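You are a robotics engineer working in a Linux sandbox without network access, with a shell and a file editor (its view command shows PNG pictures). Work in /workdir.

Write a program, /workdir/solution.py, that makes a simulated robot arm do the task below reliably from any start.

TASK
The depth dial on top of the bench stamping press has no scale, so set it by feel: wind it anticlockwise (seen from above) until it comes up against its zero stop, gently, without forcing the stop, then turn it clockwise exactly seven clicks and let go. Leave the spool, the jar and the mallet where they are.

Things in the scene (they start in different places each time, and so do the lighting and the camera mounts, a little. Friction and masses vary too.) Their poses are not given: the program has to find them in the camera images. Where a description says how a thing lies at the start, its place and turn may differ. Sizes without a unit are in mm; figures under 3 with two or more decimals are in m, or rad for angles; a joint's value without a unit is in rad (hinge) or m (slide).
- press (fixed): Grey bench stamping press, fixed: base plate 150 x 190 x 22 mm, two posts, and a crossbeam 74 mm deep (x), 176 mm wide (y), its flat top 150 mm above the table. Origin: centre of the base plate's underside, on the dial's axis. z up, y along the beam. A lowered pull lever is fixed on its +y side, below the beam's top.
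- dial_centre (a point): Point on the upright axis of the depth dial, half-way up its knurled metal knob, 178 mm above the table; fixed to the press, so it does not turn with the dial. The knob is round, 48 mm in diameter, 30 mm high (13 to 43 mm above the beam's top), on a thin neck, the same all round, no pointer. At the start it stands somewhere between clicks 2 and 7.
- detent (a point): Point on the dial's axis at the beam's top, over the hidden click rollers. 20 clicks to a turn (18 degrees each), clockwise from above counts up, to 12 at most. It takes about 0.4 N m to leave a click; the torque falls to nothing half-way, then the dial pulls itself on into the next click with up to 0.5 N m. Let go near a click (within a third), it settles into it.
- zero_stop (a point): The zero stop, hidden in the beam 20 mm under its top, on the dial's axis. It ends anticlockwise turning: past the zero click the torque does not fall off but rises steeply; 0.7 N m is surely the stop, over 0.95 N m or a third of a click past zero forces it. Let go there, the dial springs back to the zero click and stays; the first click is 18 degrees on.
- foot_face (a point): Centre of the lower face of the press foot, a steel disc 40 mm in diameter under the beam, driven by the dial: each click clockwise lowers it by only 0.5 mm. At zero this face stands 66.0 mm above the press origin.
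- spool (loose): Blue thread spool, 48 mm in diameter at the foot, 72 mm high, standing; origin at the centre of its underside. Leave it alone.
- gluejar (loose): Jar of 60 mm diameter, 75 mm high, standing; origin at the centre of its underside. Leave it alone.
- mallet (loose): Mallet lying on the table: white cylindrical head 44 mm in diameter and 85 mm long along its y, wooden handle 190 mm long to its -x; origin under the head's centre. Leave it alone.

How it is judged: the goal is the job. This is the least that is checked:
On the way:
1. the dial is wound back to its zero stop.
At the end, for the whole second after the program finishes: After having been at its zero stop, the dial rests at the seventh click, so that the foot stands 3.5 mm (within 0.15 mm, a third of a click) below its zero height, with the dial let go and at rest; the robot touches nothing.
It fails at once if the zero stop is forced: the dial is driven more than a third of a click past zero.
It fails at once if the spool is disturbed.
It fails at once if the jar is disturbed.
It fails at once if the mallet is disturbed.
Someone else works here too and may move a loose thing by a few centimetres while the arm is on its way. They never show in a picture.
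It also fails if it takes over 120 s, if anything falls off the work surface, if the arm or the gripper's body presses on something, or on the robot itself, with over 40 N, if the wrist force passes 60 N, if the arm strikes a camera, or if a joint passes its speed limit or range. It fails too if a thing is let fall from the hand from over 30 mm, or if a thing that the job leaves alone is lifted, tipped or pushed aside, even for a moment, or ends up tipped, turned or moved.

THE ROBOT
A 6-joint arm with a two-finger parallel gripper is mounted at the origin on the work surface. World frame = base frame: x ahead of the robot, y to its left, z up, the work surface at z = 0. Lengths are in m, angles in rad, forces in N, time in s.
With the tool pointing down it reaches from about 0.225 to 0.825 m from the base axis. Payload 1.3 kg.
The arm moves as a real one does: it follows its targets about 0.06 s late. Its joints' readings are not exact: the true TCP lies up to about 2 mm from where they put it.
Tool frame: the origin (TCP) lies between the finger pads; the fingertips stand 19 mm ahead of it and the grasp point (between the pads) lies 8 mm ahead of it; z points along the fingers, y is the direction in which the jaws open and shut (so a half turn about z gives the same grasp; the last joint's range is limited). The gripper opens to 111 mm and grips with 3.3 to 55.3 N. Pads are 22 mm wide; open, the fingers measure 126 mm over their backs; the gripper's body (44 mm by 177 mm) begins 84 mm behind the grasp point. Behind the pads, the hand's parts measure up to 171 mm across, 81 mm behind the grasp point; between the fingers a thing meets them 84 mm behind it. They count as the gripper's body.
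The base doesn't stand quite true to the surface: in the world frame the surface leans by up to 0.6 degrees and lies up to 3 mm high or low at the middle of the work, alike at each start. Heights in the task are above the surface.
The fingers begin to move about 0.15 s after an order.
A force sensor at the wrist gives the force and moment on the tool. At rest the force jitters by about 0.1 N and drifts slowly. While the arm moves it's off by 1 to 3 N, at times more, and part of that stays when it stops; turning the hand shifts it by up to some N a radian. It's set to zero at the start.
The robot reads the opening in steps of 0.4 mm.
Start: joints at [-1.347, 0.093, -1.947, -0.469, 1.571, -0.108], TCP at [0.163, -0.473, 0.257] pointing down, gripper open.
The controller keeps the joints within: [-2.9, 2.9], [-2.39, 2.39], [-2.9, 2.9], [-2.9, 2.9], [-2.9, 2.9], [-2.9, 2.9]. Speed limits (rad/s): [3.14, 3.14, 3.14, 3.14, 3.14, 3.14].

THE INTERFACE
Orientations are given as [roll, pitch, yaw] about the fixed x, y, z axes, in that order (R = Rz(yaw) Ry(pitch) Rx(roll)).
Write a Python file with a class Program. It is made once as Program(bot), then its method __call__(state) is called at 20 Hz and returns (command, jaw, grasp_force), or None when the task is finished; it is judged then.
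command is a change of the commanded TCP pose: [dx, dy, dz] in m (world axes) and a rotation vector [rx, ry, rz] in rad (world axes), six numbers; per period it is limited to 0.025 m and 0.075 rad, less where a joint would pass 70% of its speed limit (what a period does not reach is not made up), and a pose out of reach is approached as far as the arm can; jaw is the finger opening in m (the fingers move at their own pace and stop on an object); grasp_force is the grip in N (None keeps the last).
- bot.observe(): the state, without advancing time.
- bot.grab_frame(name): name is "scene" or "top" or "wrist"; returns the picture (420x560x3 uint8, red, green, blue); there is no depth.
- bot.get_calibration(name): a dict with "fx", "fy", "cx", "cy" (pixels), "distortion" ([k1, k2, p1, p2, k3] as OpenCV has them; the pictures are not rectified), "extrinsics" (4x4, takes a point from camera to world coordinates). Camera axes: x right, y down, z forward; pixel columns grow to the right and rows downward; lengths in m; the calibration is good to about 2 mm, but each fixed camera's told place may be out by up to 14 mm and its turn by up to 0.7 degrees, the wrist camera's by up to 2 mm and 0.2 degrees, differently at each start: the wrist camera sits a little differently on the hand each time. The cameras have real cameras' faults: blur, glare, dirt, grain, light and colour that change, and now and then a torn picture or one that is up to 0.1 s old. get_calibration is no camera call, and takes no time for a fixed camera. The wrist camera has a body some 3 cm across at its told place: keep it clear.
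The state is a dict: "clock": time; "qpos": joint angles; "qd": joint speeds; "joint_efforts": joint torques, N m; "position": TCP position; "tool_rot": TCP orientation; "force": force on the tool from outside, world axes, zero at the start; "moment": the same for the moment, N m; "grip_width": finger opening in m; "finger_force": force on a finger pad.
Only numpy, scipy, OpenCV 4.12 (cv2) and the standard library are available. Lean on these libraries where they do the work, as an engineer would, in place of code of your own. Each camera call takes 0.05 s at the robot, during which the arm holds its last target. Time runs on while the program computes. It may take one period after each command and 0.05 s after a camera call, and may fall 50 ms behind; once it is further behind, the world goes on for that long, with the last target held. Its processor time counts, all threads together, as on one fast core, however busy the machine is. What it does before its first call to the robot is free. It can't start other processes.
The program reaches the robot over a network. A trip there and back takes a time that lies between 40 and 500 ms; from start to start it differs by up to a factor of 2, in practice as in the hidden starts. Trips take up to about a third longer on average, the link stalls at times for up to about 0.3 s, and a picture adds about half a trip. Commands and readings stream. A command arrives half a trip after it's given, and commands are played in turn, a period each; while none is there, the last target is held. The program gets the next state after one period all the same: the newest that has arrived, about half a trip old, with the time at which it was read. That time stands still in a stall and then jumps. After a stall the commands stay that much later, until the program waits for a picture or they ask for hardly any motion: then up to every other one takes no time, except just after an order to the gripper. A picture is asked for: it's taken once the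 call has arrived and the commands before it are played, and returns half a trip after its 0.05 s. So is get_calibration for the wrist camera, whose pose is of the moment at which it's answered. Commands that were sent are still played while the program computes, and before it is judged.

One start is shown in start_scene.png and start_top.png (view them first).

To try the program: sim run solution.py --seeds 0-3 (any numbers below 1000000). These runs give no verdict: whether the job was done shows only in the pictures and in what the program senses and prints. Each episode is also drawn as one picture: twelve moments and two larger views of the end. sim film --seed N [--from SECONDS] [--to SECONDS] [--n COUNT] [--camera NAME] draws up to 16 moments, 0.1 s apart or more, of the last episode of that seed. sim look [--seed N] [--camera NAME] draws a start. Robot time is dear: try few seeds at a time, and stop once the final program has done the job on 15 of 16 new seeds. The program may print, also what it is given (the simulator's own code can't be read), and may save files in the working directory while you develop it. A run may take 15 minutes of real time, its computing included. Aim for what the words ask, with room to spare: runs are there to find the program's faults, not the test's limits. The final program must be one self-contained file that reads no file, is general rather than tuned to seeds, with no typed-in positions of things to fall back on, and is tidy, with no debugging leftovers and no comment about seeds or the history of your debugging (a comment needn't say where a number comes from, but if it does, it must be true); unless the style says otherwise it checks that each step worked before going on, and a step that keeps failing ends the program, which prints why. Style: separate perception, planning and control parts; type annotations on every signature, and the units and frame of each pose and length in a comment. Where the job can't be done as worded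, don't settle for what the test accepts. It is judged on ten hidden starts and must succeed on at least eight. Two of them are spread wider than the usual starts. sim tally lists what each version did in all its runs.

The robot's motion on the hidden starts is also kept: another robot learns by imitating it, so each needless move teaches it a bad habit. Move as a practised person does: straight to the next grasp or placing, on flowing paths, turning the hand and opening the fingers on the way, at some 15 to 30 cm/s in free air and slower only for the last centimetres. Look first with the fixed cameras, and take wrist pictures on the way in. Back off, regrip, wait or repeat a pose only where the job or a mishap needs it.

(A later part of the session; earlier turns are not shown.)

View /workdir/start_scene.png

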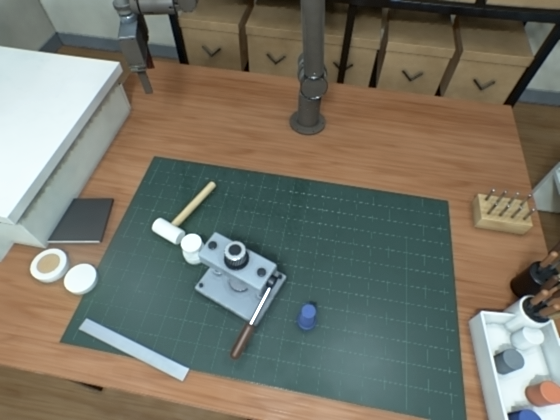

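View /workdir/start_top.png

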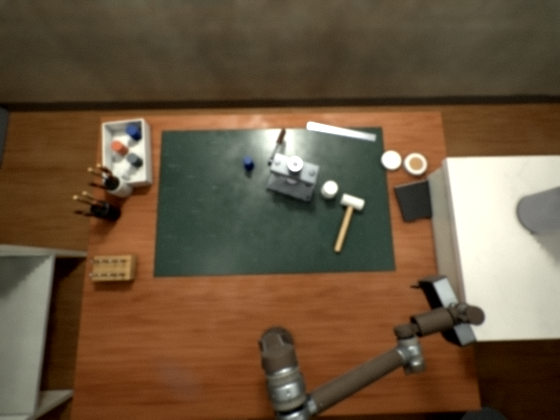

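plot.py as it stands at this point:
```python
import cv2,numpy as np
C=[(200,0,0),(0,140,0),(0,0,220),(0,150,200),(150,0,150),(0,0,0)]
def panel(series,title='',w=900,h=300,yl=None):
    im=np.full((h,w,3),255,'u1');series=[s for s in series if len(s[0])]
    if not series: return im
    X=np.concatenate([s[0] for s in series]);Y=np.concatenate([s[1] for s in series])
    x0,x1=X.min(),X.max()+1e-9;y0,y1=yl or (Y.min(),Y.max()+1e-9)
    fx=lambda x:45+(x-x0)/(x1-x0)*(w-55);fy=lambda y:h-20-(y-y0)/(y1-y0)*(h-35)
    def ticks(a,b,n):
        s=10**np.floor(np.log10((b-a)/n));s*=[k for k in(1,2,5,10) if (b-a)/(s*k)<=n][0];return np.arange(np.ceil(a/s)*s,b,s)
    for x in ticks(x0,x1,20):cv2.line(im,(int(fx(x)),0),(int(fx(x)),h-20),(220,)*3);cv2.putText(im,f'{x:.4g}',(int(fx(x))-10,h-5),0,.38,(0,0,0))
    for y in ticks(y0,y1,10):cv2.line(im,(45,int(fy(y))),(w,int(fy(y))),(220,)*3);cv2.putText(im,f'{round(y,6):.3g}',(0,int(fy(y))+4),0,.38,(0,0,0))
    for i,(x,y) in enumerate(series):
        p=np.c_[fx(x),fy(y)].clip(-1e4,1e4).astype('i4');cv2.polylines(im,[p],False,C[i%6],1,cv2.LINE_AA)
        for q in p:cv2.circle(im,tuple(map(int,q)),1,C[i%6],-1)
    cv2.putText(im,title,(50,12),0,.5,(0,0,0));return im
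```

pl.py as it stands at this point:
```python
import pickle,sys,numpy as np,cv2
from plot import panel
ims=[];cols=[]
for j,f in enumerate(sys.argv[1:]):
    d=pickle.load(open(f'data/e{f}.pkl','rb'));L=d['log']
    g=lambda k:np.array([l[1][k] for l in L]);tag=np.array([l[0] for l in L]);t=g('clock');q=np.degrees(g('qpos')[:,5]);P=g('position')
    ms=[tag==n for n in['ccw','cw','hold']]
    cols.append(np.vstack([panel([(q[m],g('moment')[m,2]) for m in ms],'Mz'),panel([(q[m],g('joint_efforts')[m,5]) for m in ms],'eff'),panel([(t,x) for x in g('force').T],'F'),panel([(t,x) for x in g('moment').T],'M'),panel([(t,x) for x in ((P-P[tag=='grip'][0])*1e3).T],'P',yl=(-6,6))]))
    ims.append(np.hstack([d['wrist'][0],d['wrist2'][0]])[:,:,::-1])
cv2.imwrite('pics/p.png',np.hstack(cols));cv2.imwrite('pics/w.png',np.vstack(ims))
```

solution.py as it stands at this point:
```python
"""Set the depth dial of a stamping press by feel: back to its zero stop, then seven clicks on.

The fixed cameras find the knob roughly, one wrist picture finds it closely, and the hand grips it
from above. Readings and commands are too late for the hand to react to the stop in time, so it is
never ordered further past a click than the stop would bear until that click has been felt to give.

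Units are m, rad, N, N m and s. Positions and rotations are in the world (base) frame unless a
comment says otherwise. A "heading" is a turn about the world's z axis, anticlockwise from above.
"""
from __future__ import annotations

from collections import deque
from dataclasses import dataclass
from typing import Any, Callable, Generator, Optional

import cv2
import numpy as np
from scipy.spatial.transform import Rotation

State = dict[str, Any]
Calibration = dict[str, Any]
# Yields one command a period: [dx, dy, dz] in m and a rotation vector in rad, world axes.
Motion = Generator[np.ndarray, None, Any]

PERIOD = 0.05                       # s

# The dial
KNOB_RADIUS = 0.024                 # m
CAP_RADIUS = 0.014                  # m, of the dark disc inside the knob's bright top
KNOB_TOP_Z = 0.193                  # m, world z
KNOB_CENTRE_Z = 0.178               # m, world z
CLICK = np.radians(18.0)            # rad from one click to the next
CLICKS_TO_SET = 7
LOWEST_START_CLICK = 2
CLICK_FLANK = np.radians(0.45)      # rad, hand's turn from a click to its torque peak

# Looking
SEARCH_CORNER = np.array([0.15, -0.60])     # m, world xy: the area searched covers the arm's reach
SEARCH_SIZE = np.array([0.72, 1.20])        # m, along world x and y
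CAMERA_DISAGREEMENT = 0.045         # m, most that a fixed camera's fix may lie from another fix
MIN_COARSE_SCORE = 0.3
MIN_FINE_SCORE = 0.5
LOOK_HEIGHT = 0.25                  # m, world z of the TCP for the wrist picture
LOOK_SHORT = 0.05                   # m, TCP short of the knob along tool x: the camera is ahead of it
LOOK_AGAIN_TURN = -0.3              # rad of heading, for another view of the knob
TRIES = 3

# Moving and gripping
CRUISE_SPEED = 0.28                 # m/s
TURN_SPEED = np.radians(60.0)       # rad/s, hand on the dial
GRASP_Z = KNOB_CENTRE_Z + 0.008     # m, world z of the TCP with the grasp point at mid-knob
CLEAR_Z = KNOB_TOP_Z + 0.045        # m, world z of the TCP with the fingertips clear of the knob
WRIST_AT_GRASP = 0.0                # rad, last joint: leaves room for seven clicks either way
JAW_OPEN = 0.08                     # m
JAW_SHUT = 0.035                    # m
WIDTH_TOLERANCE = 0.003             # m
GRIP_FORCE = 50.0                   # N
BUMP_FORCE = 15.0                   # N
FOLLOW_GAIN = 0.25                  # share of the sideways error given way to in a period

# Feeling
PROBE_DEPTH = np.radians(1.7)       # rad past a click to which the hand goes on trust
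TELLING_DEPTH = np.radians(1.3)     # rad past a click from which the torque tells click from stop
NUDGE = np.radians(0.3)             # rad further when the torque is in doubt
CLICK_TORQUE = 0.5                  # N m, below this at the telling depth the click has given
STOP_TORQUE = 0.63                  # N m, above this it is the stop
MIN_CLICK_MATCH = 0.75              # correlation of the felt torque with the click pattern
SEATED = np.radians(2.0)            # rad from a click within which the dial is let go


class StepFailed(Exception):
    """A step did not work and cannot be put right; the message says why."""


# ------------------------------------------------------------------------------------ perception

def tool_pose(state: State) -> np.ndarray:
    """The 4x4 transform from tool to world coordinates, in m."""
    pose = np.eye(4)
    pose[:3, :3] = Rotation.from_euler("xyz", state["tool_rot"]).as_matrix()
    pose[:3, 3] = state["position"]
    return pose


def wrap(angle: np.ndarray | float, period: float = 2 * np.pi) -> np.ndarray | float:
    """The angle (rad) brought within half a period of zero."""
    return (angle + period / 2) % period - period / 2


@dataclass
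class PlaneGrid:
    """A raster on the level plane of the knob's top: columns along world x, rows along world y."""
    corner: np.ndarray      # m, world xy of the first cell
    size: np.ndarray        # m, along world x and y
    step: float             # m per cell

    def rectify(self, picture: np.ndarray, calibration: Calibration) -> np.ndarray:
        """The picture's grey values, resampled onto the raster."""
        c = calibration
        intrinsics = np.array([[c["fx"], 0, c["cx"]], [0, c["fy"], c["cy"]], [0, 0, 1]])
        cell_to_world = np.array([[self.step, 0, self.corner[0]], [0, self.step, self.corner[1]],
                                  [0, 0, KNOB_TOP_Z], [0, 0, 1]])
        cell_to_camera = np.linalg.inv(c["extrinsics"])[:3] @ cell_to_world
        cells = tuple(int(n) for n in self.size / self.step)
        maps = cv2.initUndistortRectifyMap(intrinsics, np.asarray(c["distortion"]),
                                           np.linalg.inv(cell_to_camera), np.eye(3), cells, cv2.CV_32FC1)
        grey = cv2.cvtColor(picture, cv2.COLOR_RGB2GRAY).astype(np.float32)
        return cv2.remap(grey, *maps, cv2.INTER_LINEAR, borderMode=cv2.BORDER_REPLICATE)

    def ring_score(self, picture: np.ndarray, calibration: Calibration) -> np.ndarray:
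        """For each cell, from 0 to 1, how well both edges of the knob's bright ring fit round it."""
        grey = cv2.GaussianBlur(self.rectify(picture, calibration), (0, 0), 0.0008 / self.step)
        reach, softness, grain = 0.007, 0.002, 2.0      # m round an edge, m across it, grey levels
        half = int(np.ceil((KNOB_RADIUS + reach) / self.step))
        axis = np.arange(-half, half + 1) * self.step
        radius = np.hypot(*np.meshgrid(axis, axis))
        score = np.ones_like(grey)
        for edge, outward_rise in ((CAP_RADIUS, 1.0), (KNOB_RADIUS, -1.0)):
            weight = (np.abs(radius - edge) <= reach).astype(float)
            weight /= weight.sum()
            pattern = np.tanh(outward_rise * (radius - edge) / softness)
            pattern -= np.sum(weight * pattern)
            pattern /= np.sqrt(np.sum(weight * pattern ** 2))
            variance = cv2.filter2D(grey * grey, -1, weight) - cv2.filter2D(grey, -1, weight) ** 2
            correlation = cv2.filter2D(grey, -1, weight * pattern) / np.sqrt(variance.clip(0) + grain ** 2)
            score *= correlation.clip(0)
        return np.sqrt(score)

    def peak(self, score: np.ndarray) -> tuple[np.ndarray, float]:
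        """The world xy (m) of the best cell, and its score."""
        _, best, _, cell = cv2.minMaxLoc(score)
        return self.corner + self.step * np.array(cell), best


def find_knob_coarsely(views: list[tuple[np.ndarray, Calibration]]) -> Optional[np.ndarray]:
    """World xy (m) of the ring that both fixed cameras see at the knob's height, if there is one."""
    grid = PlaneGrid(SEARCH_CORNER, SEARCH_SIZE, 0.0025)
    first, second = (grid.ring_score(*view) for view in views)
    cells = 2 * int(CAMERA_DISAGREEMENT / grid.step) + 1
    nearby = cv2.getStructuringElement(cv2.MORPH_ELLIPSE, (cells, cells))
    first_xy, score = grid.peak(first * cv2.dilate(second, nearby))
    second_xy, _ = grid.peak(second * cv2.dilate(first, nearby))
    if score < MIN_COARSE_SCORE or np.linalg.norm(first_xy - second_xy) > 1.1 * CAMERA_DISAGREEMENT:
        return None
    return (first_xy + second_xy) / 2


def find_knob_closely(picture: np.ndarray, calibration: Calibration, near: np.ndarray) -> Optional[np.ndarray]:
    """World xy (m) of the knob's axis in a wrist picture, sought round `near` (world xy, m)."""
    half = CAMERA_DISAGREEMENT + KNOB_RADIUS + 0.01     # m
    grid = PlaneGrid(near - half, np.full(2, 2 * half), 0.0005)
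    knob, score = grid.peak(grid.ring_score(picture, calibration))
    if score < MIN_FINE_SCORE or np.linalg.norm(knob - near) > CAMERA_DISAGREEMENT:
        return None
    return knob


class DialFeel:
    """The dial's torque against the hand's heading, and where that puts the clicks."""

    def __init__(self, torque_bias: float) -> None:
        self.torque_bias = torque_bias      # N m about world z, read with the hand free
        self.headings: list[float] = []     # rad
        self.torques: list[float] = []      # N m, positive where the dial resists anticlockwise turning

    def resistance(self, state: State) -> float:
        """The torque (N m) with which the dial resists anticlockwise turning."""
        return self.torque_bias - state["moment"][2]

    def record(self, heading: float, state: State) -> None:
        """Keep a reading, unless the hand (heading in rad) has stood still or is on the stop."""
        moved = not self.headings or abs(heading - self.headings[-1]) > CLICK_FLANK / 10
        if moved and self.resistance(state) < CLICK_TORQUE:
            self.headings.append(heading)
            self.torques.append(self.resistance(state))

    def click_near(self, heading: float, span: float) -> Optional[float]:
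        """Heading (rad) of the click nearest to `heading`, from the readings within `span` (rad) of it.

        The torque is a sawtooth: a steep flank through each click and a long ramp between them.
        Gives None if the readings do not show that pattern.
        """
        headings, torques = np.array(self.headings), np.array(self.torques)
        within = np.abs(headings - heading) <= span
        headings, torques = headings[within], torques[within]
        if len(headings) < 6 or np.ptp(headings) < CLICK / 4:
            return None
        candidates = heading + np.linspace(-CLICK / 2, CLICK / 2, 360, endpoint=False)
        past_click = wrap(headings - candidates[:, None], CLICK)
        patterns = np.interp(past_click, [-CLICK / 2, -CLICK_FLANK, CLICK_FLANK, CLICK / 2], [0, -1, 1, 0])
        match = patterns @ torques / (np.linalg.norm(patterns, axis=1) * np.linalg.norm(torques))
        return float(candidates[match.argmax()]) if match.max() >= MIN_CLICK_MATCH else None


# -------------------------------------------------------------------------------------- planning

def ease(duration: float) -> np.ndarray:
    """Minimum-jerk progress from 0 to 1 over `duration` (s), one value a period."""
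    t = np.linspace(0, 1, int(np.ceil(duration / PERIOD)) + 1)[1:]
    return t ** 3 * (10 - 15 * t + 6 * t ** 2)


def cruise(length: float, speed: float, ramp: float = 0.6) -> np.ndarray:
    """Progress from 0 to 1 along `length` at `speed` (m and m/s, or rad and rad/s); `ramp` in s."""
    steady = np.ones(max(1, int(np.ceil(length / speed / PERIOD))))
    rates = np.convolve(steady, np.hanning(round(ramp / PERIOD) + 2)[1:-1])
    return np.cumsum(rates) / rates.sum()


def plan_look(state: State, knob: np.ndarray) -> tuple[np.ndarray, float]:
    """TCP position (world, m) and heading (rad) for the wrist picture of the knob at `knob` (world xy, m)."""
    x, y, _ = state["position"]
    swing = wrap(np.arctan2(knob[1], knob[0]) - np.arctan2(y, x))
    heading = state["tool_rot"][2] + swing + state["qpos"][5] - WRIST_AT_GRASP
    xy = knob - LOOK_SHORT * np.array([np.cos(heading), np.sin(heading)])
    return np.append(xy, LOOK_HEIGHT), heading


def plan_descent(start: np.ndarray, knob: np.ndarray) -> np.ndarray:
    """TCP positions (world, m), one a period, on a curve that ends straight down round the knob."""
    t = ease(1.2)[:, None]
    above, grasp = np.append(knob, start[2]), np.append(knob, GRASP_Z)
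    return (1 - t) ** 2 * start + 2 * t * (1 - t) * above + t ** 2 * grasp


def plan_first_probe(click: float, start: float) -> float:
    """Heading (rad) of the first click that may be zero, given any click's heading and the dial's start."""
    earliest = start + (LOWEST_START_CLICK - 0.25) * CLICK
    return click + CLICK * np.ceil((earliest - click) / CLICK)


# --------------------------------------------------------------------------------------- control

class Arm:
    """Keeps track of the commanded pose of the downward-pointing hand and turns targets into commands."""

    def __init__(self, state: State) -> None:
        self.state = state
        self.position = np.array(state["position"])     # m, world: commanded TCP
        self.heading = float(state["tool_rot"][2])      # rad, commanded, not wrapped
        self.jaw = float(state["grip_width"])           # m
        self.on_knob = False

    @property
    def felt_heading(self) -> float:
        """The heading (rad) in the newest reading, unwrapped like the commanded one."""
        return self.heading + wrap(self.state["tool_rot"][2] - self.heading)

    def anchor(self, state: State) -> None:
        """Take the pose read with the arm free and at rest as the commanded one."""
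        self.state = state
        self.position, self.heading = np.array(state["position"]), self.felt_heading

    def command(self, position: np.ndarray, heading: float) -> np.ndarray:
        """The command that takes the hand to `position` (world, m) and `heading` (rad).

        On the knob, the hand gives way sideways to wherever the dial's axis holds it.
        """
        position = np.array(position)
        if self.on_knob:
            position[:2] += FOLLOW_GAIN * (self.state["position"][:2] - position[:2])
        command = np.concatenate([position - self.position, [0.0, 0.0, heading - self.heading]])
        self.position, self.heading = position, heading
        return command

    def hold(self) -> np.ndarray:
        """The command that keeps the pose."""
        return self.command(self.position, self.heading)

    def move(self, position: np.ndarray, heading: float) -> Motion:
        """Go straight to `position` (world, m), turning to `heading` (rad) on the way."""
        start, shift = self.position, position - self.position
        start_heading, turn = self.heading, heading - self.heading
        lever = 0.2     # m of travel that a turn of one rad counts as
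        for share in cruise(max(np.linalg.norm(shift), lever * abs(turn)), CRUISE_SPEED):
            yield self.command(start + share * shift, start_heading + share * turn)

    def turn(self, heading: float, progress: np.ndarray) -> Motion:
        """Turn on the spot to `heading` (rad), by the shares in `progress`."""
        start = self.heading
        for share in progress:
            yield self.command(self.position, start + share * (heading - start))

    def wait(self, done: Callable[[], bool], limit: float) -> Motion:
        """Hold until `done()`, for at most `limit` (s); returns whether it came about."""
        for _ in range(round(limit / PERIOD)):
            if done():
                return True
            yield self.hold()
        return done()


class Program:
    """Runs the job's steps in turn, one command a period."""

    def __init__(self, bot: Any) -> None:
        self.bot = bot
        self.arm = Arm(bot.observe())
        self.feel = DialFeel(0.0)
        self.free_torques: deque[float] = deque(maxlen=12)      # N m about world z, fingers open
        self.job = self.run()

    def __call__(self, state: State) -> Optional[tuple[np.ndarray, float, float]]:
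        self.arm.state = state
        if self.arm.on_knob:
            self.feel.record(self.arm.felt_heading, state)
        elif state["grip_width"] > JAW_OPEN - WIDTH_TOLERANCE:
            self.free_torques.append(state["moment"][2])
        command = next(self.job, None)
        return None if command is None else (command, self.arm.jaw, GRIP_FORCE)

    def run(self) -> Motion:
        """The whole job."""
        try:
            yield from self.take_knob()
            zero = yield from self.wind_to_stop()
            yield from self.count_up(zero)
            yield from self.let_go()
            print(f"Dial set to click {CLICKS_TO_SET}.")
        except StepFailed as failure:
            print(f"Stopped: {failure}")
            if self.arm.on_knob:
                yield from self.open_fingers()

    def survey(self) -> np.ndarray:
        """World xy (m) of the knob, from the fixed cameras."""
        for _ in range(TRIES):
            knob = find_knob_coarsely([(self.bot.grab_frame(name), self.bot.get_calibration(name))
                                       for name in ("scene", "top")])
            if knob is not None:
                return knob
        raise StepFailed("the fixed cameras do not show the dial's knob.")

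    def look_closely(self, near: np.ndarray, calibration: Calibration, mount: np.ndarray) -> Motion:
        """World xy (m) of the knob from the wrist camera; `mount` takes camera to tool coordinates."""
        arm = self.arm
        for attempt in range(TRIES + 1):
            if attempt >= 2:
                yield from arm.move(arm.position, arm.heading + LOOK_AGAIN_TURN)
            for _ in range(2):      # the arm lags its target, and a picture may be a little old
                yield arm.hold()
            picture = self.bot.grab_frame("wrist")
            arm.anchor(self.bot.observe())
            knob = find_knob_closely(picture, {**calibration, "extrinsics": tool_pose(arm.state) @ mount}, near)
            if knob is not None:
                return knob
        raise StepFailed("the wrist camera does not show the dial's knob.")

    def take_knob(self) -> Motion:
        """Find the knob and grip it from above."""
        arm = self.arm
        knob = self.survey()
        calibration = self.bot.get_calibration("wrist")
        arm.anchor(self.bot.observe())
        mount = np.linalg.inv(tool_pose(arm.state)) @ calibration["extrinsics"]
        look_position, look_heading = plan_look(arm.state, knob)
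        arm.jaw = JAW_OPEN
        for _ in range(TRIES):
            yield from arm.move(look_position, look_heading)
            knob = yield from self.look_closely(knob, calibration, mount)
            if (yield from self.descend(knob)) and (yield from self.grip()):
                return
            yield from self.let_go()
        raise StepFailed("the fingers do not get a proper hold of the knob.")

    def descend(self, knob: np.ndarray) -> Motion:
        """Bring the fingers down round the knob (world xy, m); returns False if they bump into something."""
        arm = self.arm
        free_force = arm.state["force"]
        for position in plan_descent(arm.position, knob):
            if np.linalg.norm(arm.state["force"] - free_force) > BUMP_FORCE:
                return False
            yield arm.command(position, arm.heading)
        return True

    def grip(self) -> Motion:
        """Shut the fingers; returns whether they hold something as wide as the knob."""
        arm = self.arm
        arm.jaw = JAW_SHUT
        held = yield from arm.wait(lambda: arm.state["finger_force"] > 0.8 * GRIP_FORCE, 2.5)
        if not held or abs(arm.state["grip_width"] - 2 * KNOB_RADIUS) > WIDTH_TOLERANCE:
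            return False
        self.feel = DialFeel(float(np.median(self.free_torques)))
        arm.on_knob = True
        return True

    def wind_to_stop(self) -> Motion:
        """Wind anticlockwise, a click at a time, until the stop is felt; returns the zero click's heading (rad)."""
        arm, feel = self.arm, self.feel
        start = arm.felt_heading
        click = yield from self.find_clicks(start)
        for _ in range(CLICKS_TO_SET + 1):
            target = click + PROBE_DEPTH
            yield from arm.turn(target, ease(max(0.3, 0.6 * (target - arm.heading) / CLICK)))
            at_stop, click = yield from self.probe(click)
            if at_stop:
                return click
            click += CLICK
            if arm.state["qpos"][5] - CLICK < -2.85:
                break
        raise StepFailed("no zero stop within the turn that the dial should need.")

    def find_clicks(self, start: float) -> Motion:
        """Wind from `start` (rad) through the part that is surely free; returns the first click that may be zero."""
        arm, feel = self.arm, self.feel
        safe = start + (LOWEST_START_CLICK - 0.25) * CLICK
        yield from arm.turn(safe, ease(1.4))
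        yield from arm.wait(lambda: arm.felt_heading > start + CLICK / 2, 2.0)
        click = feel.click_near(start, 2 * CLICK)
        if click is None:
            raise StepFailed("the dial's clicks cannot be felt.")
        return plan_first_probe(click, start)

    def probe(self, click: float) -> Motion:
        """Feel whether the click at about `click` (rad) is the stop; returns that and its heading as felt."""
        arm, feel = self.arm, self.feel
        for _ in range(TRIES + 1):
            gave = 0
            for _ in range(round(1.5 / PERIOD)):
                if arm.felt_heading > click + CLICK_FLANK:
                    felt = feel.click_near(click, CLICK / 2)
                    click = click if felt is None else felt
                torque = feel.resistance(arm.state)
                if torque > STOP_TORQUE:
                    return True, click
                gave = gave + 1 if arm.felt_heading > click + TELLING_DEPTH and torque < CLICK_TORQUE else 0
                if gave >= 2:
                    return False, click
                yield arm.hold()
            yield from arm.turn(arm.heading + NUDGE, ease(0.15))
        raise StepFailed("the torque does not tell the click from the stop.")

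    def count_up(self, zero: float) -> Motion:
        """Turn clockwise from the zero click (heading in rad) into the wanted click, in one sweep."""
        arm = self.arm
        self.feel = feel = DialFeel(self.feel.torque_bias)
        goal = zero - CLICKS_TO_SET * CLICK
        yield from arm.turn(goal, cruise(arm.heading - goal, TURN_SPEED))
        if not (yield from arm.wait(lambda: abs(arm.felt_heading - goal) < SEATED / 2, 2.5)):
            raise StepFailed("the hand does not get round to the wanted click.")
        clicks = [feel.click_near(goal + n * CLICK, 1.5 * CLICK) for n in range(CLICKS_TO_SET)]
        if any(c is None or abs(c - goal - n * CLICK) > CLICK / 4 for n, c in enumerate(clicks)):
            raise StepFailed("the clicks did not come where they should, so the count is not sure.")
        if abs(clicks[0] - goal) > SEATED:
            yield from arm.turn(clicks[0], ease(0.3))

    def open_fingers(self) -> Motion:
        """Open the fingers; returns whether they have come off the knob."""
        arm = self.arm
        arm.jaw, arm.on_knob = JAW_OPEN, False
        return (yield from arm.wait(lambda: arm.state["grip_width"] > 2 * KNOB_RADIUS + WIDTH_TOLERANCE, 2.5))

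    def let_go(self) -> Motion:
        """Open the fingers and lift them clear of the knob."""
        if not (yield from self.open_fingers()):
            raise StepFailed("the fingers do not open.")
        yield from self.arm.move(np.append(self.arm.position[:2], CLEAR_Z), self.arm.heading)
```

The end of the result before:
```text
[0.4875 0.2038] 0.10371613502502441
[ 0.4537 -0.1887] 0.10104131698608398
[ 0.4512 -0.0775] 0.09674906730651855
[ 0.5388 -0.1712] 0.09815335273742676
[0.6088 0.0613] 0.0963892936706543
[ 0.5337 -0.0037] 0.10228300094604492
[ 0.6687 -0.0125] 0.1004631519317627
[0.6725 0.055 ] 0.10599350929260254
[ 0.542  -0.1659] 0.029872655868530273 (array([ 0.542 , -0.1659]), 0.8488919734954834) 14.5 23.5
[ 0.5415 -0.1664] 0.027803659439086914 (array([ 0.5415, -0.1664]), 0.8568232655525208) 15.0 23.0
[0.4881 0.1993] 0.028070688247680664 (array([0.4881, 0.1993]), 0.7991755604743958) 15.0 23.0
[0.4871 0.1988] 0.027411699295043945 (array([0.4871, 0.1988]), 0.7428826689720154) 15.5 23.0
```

```bash
cd /workdir; python3 - <<'E'
s=open('solution.py').read()
def rep(a,b):
    global s
    assert s.count(a)==1,a
    s=s.replace(a,b)
rep("CAP_RADIUS = 0.014 ","CAP_RADIUS = 0.015 ")
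rep("from scipy.spatial","from scipy.interpolate import BPoly\nfrom scipy.spatial")
rep('''def ease(duration: float) -> np.ndarray:
    """Minimum-jerk progress from 0 to 1 over `duration` (s), one value a period."""
    t = np.linspace(0, 1, int(np.ceil(duration / PERIOD)) + 1)[1:]
    return t ** 3 * (10 - 15 * t + 6 * t ** 2)
''','''def ease(duration: float, start_rate: float = 0.0) -> np.ndarray:
    """Minimum-jerk progress from 0 to 1 over `duration` (s), one value a period; `start_rate` in 1/s."""
    curve = BPoly.from_derivatives([0, duration], [[0, start_rate, 0], [1, 0, 0]])
    return curve(np.linspace(0, duration, round(duration / PERIOD) + 1)[1:]).clip(0, 1)
''')
rep('''def plan_first_probe(click: float, start: float) -> float:
    """Heading (rad) of the first click that may be zero, given any click's heading and the dial's start."""
    earliest = start + (LOWEST_START_CLICK - 0.25) * CLICK
    return click + CLICK * np.ceil((earliest - click) / CLICK)
''','''def plan_click(turn: float, rate: float) -> np.ndarray:
    """Progress through a `turn` (rad) that begins at `rate` (rad/s) and comes gently to rest."""
    return ease(max(0.3, CLICK_TIME * turn / CLICK), rate / turn)
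''')
rep('''TURN_SPEED = np.radians(60.0)       # rad/s, hand on the dial
''','''FEELING_SPEED = np.radians(25.0)    # rad/s, hand on the dial until the clicks are found
CLICK_TIME = 0.6                    # s from one click to the next, winding back
COUNTING_SPEED = np.radians(60.0)   # rad/s, hand on the dial counting up
''')
rep("goal, TURN_SPEED","goal, COUNTING_SPEED")
rep('''CLICK_TORQUE = 0.5 ''','''FLANK_TORQUE = 0.25                 # N m, above this the dial has been turned out of a click
CLICK_TORQUE = 0.5 ''')
rep('''        self.jaw = float(''','''        self.turn_rate = 0.0                            # rad/s, of the last command
        self.jaw = float(''')
rep('''        self.position, self.heading = position, heading
''','''        self.position, self.heading, self.turn_rate = position, heading, command[5] / PERIOD
''')
a=s.index("    def wind_to_stop");b=s.index("    def probe(")
s=s[:a]+'''    def wind_to_stop(self) -> Motion:
        """Wind anticlockwise, a click at a time, until the stop is felt; returns the zero click's heading (rad)."""
        arm = self.arm
        click = yield from self.find_clicks()
        while arm.state["qpos"][5] - (click + CLICK_FLANK - arm.felt_heading) > -WRIST_LIMIT:
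            target = click + PROBE_DEPTH
            yield from arm.turn(target, plan_click(target - arm.heading, arm.turn_rate))
            at_stop, click = yield from self.probe(click)
            if at_stop:
                return click
            click += CLICK
        raise StepFailed("no zero stop within the turn that the dial should need.")

    def find_clicks(self) -> Motion:
        """Wind back where the stop cannot yet be; returns the heading (rad) of the first click that may be zero."""
        arm, feel = self.arm, self.feel
        start = arm.felt_heading
        surely_free = start + (LOWEST_START_CLICK - 0.25) * CLICK
        for period in range(1, round(4.0 / PERIOD)):
            rate = FEELING_SPEED * min(1.0, period * PERIOD / 0.3)
            yield arm.command(arm.position, min(surely_free, arm.heading + rate * PERIOD))
            if max(feel.torques, default=0.0) > FLANK_TORQUE:
                click = feel.click_near(start, 2 * CLICK)
                if click is not None:
                    return click + CLICK * np.ceil((surely_free - click) / CLICK)
        raise StepFailed("the dial's clicks cannot be felt.")

'''+s[b:]
rep('''JAW_OPEN = 0.08 ''','''WRIST_LIMIT = 2.8                   # rad, last joint
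JAW_OPEN = 0.08 ''')
rep("(click + CLICK_FLANK - arm.felt_heading)","(click - arm.felt_heading)")
open('solution.py','w').write(s)
E
cat > pr.py <<'E'
import pickle,sys,numpy as np,cv2
from plot import panel
cols=[]
for f in sys.argv[1:]:
    d=pickle.load(open(f'data/r{f}.pkl','rb'));L=d['log']
    g=lambda k:np.array([l[1][k] for l in L]);tag=[l[0] for l in L];t=g('clock');P=g('position')
    w=np.array(['wind' in x for x in tag]);c=np.array(['count' in x for x in tag]);h=np.degrees([l[4] for l in L]);hc=np.degrees([l[3] for l in L]);hc-=h[w][0];h-=h[w][0];T=L[-1][5]-g('moment')[:,2]
    cols.append(np.vstack([panel([(h[m],T[m]) for m in(w,c)],'T(h)'),panel([(t[w],(x[w]+9)%18-9) for x in(h,hc)]+[(t[w],T[w]*5)],'h',yl=(-3,4.5)),panel([(t,x) for x in g('force').T],'F'),panel([(t,x) for x in g('moment').T],'M'),panel([(t,x) for x in ((P-P[w][0])*1e3).T],'P',yl=(-6,6))]))
cv2.imwrite('pics/p.png',np.hstack(cols))
E
cat solution.py tail.py > dev.py; sim run dev.py --seeds 0-1
```

```text
seed 0: ran (19.12 s, 0.09 s of it while the program computed)
  peaks (forces smoothed over 0.04 s; joint_speed as a share of its limit): {'wrist_N': 6.24, 'joint_speed': 0.71}
  printed:
    Dial set to click 7.
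    4184 wound 109.17 back 127.85 peakT 0.69 F 6.5 gripshift [ 0.2 -1.1] wander [0.3 0.5 0. ] knob [ 0.542 -0.168  0.186] npics 3
seed 1: ran (17.22 s, 0.09 s of it while the program computed)
  peaks (forces smoothed over 0.04 s; joint_speed as a share of its limit): {'wrist_N': 10.07, 'joint_speed': 0.7}
  printed:
    Dial set to click 7.
    4185 wound 55.30 back 127.54 peakT 0.70 F 10.2 gripshift [ 1.4 -1.5] wander [0.2 0.2 0.1] knob [0.489 0.196 0.186] npics 3
seed 0 drawn, picture: /workdir/pics/film_12_0.png
seed 1 drawn, picture: /workdir/pics/film_12_1.png
2 run
```

```bash
cd /workdir; python3 pr.py 4184 4185; python3 - <<'E'
import pickle,numpy as np
np.set_printoptions(precision=3,suppress=True,linewidth=200)
d=pickle.load(open('data/r4185.pkl','rb'));L=d['log'];last=None
for l in L:
    if l[0]!=last: print(f"{l[1]['clock']:.2f}",l[0]);last=l[0]
Q=np.array([l[1]['qd'] for l in L]);i=np.abs(Q).max(1).argmax();print(np.abs(Q).max(0),L[i][0],L[i][1]['clock'])
for l in L[:70]:print(f"{l[1]['clock']:.2f}",l[1]['position'],l[2],l[1]['qd'])
E
```

View /workdir/pics/p.png

```text
0.00 run/take_knob/move
4.77 run/take_knob/look_closely
4.86 run/take_knob/descend
6.78 run/take_knob/grip/wait
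7.69 run/wind_to_stop/find_clicks
8.54 run/wind_to_stop/turn
9.18 run/wind_to_stop/probe
9.78 run/wind_to_stop/turn
10.39 run/wind_to_stop/probe
10.88 run/count_up/turn
13.59 run/count_up/wait
13.94 run/let_go/open_fingers/wait
14.68 run/let_go/move
15.44 run
[0.848 0.475 0.447 0.415 0.6   2.142] run/count_up/turn 12.2167
0.00 [ 0.163 -0.469  0.247] [ 0.163 -0.468  0.247] [ 0.005 -0.039  0.05  -0.062 -0.006  0.001]
1.72 [ 0.163 -0.468  0.247] [ 0.163 -0.468  0.247] [ 0.    -0.01   0.011 -0.014 -0.001  0.002]
1.75 [ 0.163 -0.468  0.247] [ 0.164 -0.466  0.247] [ 0.001 -0.     0.    -0.     0.002  0.001]
1.80 [ 0.163 -0.468  0.247] [ 0.165 -0.463  0.247] [-0.002  0.006 -0.007  0.011  0.    -0.001]
1.85 [ 0.163 -0.468  0.247] [ 0.167 -0.459  0.247] [ 0.002 -0.006  0.008 -0.012  0.001  0.001]
1.92 [ 0.163 -0.468  0.247] [ 0.17  -0.452  0.247] [-0.     0.006 -0.008  0.007 -0.002 -0.   ]
1.97 [ 0.163 -0.468  0.247] [ 0.173 -0.444  0.247] [ 0.001 -0.     0.001 -0.001 -0.     0.001]
2.02 [ 0.163 -0.468  0.247] [ 0.178 -0.434  0.247] [ 0.    -0.004  0.006 -0.008 -0.001  0.   ]
2.04 [ 0.163 -0.468  0.247] [ 0.182 -0.422  0.247] [-0.     0.002 -0.001  0.003  0.001 -0.001]
2.08 [ 0.163 -0.468  0.247] [ 0.188 -0.41   0.247] [-0.     0.004 -0.006  0.01   0.001 -0.   ]
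2.12 [ 0.163 -0.468  0.247] [ 0.193 -0.397  0.247] [ 0.001 -0.003  0.003 -0.004 -0.    -0.   ]
2.17 [ 0.163 -0.468  0.247] [ 0.198 -0.384  0.247] [ 0.001 -0.001  0.004 -0.003 -0.001 -0.001]
2.27 [ 0.163 -0.468  0.247] [ 0.204 -0.371  0.247] [-0.002 -0.02  -0.003  0.003  0.003 -0.044]
2.32 [ 0.163 -0.468  0.248] [ 0.209 -0.359  0.247] [ 0.001 -0.113 -0.05  -0.063 -0.009 -0.043]
2.37 [ 0.163 -0.467  0.251] [ 0.215 -0.346  0.247] [ 0.001 -0.19  -0.128 -0.056 -0.008 -0.078]
2.41 [ 0.161 -0.465  0.252] [ 0.22  -0.333  0.247] [ 0.17  -0.238 -0.206 -0.043 -0.6   -0.071]
2.47 [ 0.166 -0.457  0.253] [ 0.225 -0.32   0.247] [ 0.266 -0.319 -0.305 -0.035  0.069 -0.141]
2.52 [ 0.171 -0.448  0.254] [ 0.231 -0.307  0.248] [ 0.268 -0.381 -0.37  -0.019  0.08  -0.171]
2.57 [ 0.176 -0.437  0.255] [ 0.236 -0.294  0.248] [ 0.326 -0.419 -0.418 -0.007 -0.098 -0.191]
2.62 [ 0.18  -0.426  0.255] [ 0.242 -0.281  0.248] [ 0.364 -0.454 -0.447  0.001 -0.134 -0.194]
2.67 [ 0.185 -0.414  0.256] [ 0.247 -0.268  0.248] [ 0.4   -0.467 -0.444 -0.003  0.035 -0.188]
2.72 [ 0.19  -0.401  0.256] [ 0.253 -0.255  0.248] [ 0.426 -0.475 -0.436 -0.001  0.045 -0.175]
2.77 [ 0.197 -0.389  0.257] [ 0.258 -0.242  0.248] [ 0.446 -0.466 -0.414 -0.001  0.042 -0.158]
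2.82 [ 0.203 -0.376  0.257] [ 0.263 -0.23   0.248] [ 0.463 -0.46  -0.392  0.045  0.042 -0.138]
2.85 [ 0.207 -0.367  0.257] [ 0.269 -0.217  0.248] [ 0.477 -0.452 -0.383  0.07   0.031 -0.122]
2.92 [ 0.214 -0.35   0.257] [ 0.274 -0.204  0.248] [ 0.505 -0.436 -0.356  0.08   0.005 -0.095]
2.97 [ 0.22  -0.337  0.257] [ 0.28  -0.191  0.248] [ 0.525 -0.428 -0.331  0.089 -0.003 -0.073]
3.02 [ 0.225 -0.324  0.258] [ 0.285 -0.178  0.248] [ 0.55  -0.412 -0.31   0.099 -0.    -0.051]
3.07 [ 0.231 -0.312  0.258] [ 0.29  -0.165  0.248] [ 0.619 -0.211 -0.153  0.02  -0.125 -0.028]
3.12 [ 0.237 -0.302  0.258] [ 0.296 -0.152  0.248] [ 0.462 -0.358 -0.259  0.12  -0.554  0.031]
3.16 [ 0.237 -0.294  0.258] [ 0.301 -0.139  0.248] [ 0.407 -0.373 -0.262  0.113  0.213 -0.015]
3.22 [ 0.242 -0.28   0.258] [ 0.307 -0.126  0.248] [ 0.709 -0.361 -0.238  0.121 -0.259  0.102]
3.26 [ 0.249 -0.268  0.258] [ 0.312 -0.113  0.248] [ 0.663 -0.333 -0.215  0.109  0.363  0.055]
3.31 [ 0.255 -0.254  0.258] [ 0.318 -0.101  0.249] [ 0.726 -0.321 -0.203  0.12  -0.19   0.087]
3.35 [ 0.259 -0.244  0.258] [ 0.323 -0.088  0.249] [ 0.718 -0.291 -0.178  0.109 -0.058  0.097]
3.41 [ 0.265 -0.229  0.259] [ 0.328 -0.075  0.249] [ 0.719 -0.262 -0.155  0.103  0.045  0.126]
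3.47 [ 0.272 -0.213  0.259] [ 0.334 -0.062  0.249] [ 0.744 -0.229 -0.13   0.097  0.038  0.152]
3.52 [ 0.278 -0.2    0.259] [ 0.339 -0.049  0.249] [ 0.766 -0.197 -0.108  0.086  0.022  0.171]
3.57 [ 0.283 -0.187  0.259] [ 0.345 -0.036  0.249] [ 0.784 -0.165 -0.088  0.075  0.004  0.187]
3.61 [ 0.288 -0.177  0.259] [ 0.35  -0.023  0.249] [ 0.797 -0.135 -0.071  0.063  0.005  0.2  ]
3.66 [ 0.293 -0.164  0.259] [ 0.356 -0.01   0.249] [ 0.811 -0.1   -0.051  0.049  0.008  0.216]
3.72 [ 0.299 -0.149  0.259] [0.361 0.003 0.249] [ 0.825 -0.06  -0.029  0.03   0.004  0.228]
3.77 [ 0.305 -0.136  0.259] [0.366 0.016 0.249] [ 0.834 -0.023 -0.008  0.013  0.004  0.237]
3.80 [ 0.308 -0.127  0.259] [0.372 0.028 0.249] [ 0.84   0.003  0.003 -0.001  0.006  0.241]
3.86 [ 0.314 -0.112  0.259] [0.377 0.041 0.249] [ 0.848 -0.004 -0.005  0.005 -0.005  0.244]
3.91 [ 0.319 -0.098  0.259] [0.383 0.054 0.249] [ 0.846  0.02   0.008 -0.01   0.009  0.247]
3.96 [ 0.323 -0.085  0.258] [0.388 0.067 0.249] [ 0.846  0.093 -0.005  0.007  0.012  0.245]
4.01 [ 0.326 -0.071  0.256] [0.393 0.08  0.249] [ 0.844  0.147  0.026 -0.035  0.     0.237]
4.07 [ 0.332 -0.056  0.256] [0.399 0.093 0.25 ] [ 0.833  0.178  0.113 -0.092 -0.002  0.227]
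4.11 [ 0.337 -0.045  0.256] [0.404 0.106 0.25 ] [ 0.82   0.207  0.137 -0.093  0.005  0.219]
4.17 [ 0.343 -0.031  0.257] [0.41  0.119 0.25 ] [ 0.802  0.246  0.151 -0.089  0.003  0.202]
4.22 [ 0.348 -0.018  0.257] [0.415 0.131 0.25 ] [ 0.787  0.274  0.171 -0.096  0.     0.188]
4.27 [ 0.353 -0.005  0.257] [0.42  0.144 0.25 ] [ 0.769  0.298  0.197 -0.103  0.     0.169]
4.31 [0.358 0.005 0.257] [0.425 0.155 0.25 ] [ 0.753  0.321  0.213 -0.106 -0.002  0.155]
4.37 [0.364 0.02  0.257] [0.429 0.165 0.25 ] [ 0.73   0.346  0.238 -0.105  0.     0.13 ]
4.42 [0.37  0.033 0.257] [0.433 0.174 0.25 ] [ 0.71   0.364  0.259 -0.104  0.002  0.111]
4.44 [0.372 0.039 0.257] [0.436 0.18  0.25 ] [ 0.7    0.375  0.27  -0.103 -0.002  0.1  ]
4.51 [0.379 0.056 0.257] [0.438 0.185 0.25 ] [ 0.67   0.395  0.296 -0.097 -0.003  0.072]
4.56 [0.385 0.069 0.257] [0.439 0.188 0.25 ] [ 0.647  0.41   0.319 -0.09  -0.003  0.052]
4.61 [0.39  0.082 0.257] [0.439 0.189 0.25 ] [ 0.625  0.422  0.341 -0.082 -0.004  0.028]
4.66 [0.395 0.095 0.258] [0.439 0.19  0.25 ] [ 0.603  0.434  0.362 -0.072 -0.004  0.005]
4.71 [0.401 0.107 0.258] [0.44 0.19 0.25] [ 0.582  0.445  0.382 -0.06  -0.001 -0.001]
4.77 [0.407 0.122 0.258] [0.44 0.19 0.25] [ 0.55   0.447  0.401 -0.046  0.008 -0.051]
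4.81 [0.411 0.133 0.258] [0.44 0.19 0.25] [ 0.52   0.44   0.405 -0.036  0.033 -0.058]
4.86 [0.416 0.145 0.258] [0.439 0.186 0.261] [ 0.489  0.419  0.397 -0.024 -0.03  -0.068]
5.63 [0.439 0.186 0.261] [0.439 0.186 0.261] [ 0.     0.003  0.004  0.001 -0.004 -0.002]
5.67 [0.439 0.186 0.261] [0.44  0.186 0.261] [ 0.     0.001  0.003 -0.001 -0.001 -0.001]
5.74 [0.439 0.186 0.261] [0.442 0.187 0.26 ] [-0.001  0.001  0.004 -0.002 -0.002 -0.001]
5.78 [0.439 0.186 0.261] [0.445 0.187 0.26 ] [ 0.001  0.     0.001 -0.002 -0.002 -0.   ]
5.83 [0.439 0.186 0.261] [0.448 0.188 0.26 ] [-0.002  0.     0.001 -0.     0.007 -0.001]
```

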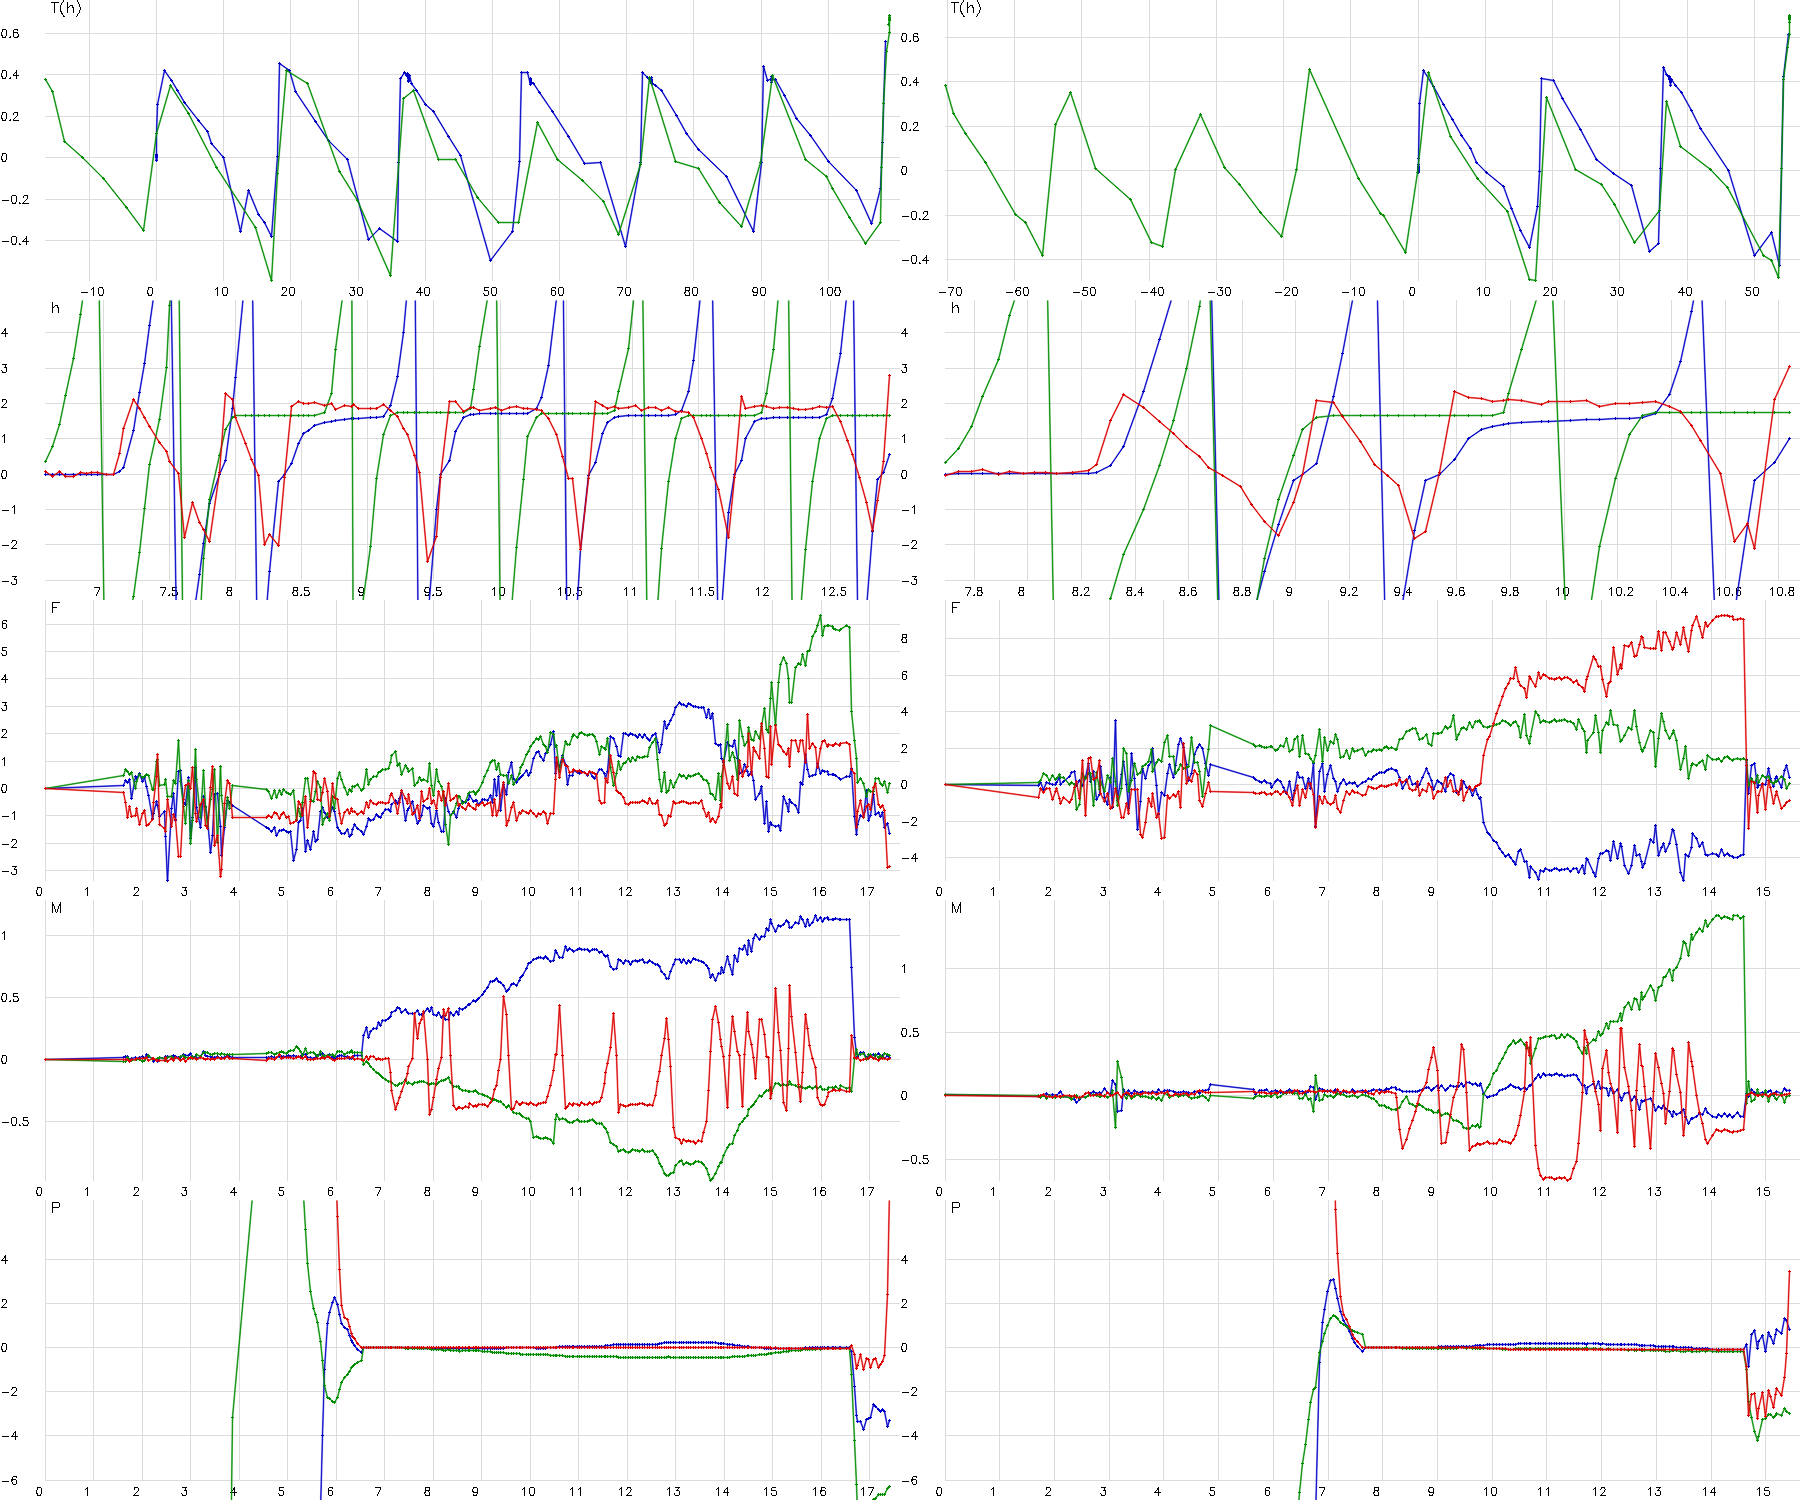

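```bash
cd /workdir; python3 - <<'E'
import pickle,numpy as np
np.set_printoptions(precision=2,suppress=True,linewidth=200)
for f in(4184,4185):
    L=pickle.load(open(f'data/r{f}.pkl','rb'))['log']
    for k in('wind','count'): print(k,np.sort([abs(l[1]['qd'][5]) for l in L if k in l[0]])[-8:])
    print(np.degrees([[(l[1]['tool_rot'][0])%(2*np.pi)-np.pi,l[1]['tool_rot'][1],l[1]['tool_rot'][2]] for l in L if 'wind' in l[0] or 'count' in l[0]][::12]).T)
s=open('solution.py').read()
def rep(a,b):
    global s
    assert s.count(a)==1,a
    s=s.replace(a,b)
rep("np.radians(60.0)","np.radians(40.0)")
rep("CLICK_TIME = 0.6 ","CLICK_TIME = 0.7 ")
rep("share of the sideways error given way to in a period","share of its pose error that the hand on the knob gives way to in a period")
rep('''        self.turn_rate = 0.0 ''','''        self.lean = np.zeros(3)                         # rad, world rotation vector: commanded, from straight down
        self.turn_rate = 0.0 ''')
a=s.index("        On the knob, the hand gives");b=s.index("        return command\n")
s=s[:a]+'''        On the knob, the hand gives way in place and lean to wherever the dial's axis holds it.
        """
        lean = (1 - FOLLOW_GAIN) * self.lean
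        if self.on_knob:
            position = position + FOLLOW_GAIN * (self.state["position"] - position)
            lean += FOLLOW_GAIN * np.cross([0.0, 0.0, -1.0], tool_pose(self.state)[:3, 2])
        turn = heading - self.heading
        rotation = (Rotation.from_rotvec(lean) * Rotation.from_rotvec([0.0, 0.0, turn])
                    * Rotation.from_rotvec(-self.lean))
        command = np.concatenate([position - self.position, rotation.as_rotvec()])
        self.position, self.heading, self.lean, self.turn_rate = position, heading, lean, turn / PERIOD
'''+s[b:]
open('solution.py','w').write(s)
E
cat solution.py tail.py > dev.py; sim run dev.py --seeds 0-3
```

```text
wind [0.97 0.98 0.98 0.99 0.99 1.02 1.8  2.06]
count [1.47 1.54 1.56 1.77 1.87 2.03 2.07 2.22]
[[  0.14   0.13   0.08   0.08   0.05   0.04   0.1    0.04   0.03  -0.04  -0.05  -0.12  -0.11   0.03   0.17   0.22]
 [  0.01  -0.01  -0.04  -0.08  -0.06  -0.09  -0.18  -0.19  -0.19  -0.19  -0.19  -0.21  -0.16  -0.18  -0.13  -0.  ]
 [-24.   -23.81  -7.96  11.99  13.59  29.99  31.7   49.15  49.81  67.57  69.43  85.18  83.74  49.38  14.3  -21.87]]
wind [0.68 0.77 0.78 0.82 0.82 0.83 1.03 1.22]
count [1.36 1.38 1.41 1.41 1.47 1.86 2.08 2.14]
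[[ -0.11  -0.11  -0.06  -0.09   0.1    0.05   0.09   0.07   0.13   0.08   0.03]
 [ -0.05  -0.06  -0.05  -0.02  -0.13  -0.11  -0.17  -0.1   -0.03   0.05   0.11]
 [ 16.32  16.35  31.56  52.14  53.86  68.85  71.62  59.74  25.16 -10.3  -43.53]]
seed 0: ran (20.64 s, 0.09 s of it while the program computed)
  peaks (forces smoothed over 0.04 s; joint_speed as a share of its limit): {'wrist_N': 9.56, 'joint_speed': 0.6}
  printed:
    Dial set to click 7.
    5479 wound 109.28 back 127.09 peakT 0.74 F 9.2 gripshift [ 0.2 -1.1] wander [0.3 0.7 0. ] knob [ 0.542 -0.168  0.186] npics 3
seed 1: ran (18.3 s, 0.09 s of it while the program computed)
  peaks (forces smoothed over 0.04 s; joint_speed as a share of its limit): {'wrist_N': 6.71, 'joint_speed': 0.57}
  printed:
    Dial set to click 7.
    5478 wound 55.57 back 127.59 peakT 0.74 F 8.3 gripshift [ 1.4 -1.5] wander [0.2 0.3 0. ] knob [0.489 0.196 0.186] npics 3
seed 2: ran (20.57 s, 0.1 s of it while the program computed)
  peaks (forces smoothed over 0.04 s; joint_speed as a share of its limit): {'wrist_N': 13.34, 'joint_speed': 0.61}
  printed:
    Dial set to click 7.
    5480 wound 91.09 back 127.00 peakT 0.67 F 13.7 gripshift [ 0.7 -0.4] wander [0.4 1.4 0.1] knob [ 0.445 -0.084  0.186] npics 3
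seed 3: ran (15.12 s, 0.09 s of it while the program computed)
  peaks (forces smoothed over 0.04 s; joint_speed as a share of its limit): {'wrist_N': 22.51, 'joint_speed': 0.56}
  printed:
    Dial set to click 7.
    5483 wound 37.42 back 127.60 peakT 0.75 F 21.8 gripshift [ 0.3 -1.4] wander [2.6 2.1 0.2] knob [ 0.452 -0.185  0.186] npics 3
seed 0 drawn, picture: /workdir/pics/film_16_0.png
seed 1 drawn, picture: /workdir/pics/film_16_1.png
seed 2 drawn, picture: /workdir/pics/film_16_2.png
seed 3 drawn, picture: /workdir/pics/film_16_3.png
4 run
```

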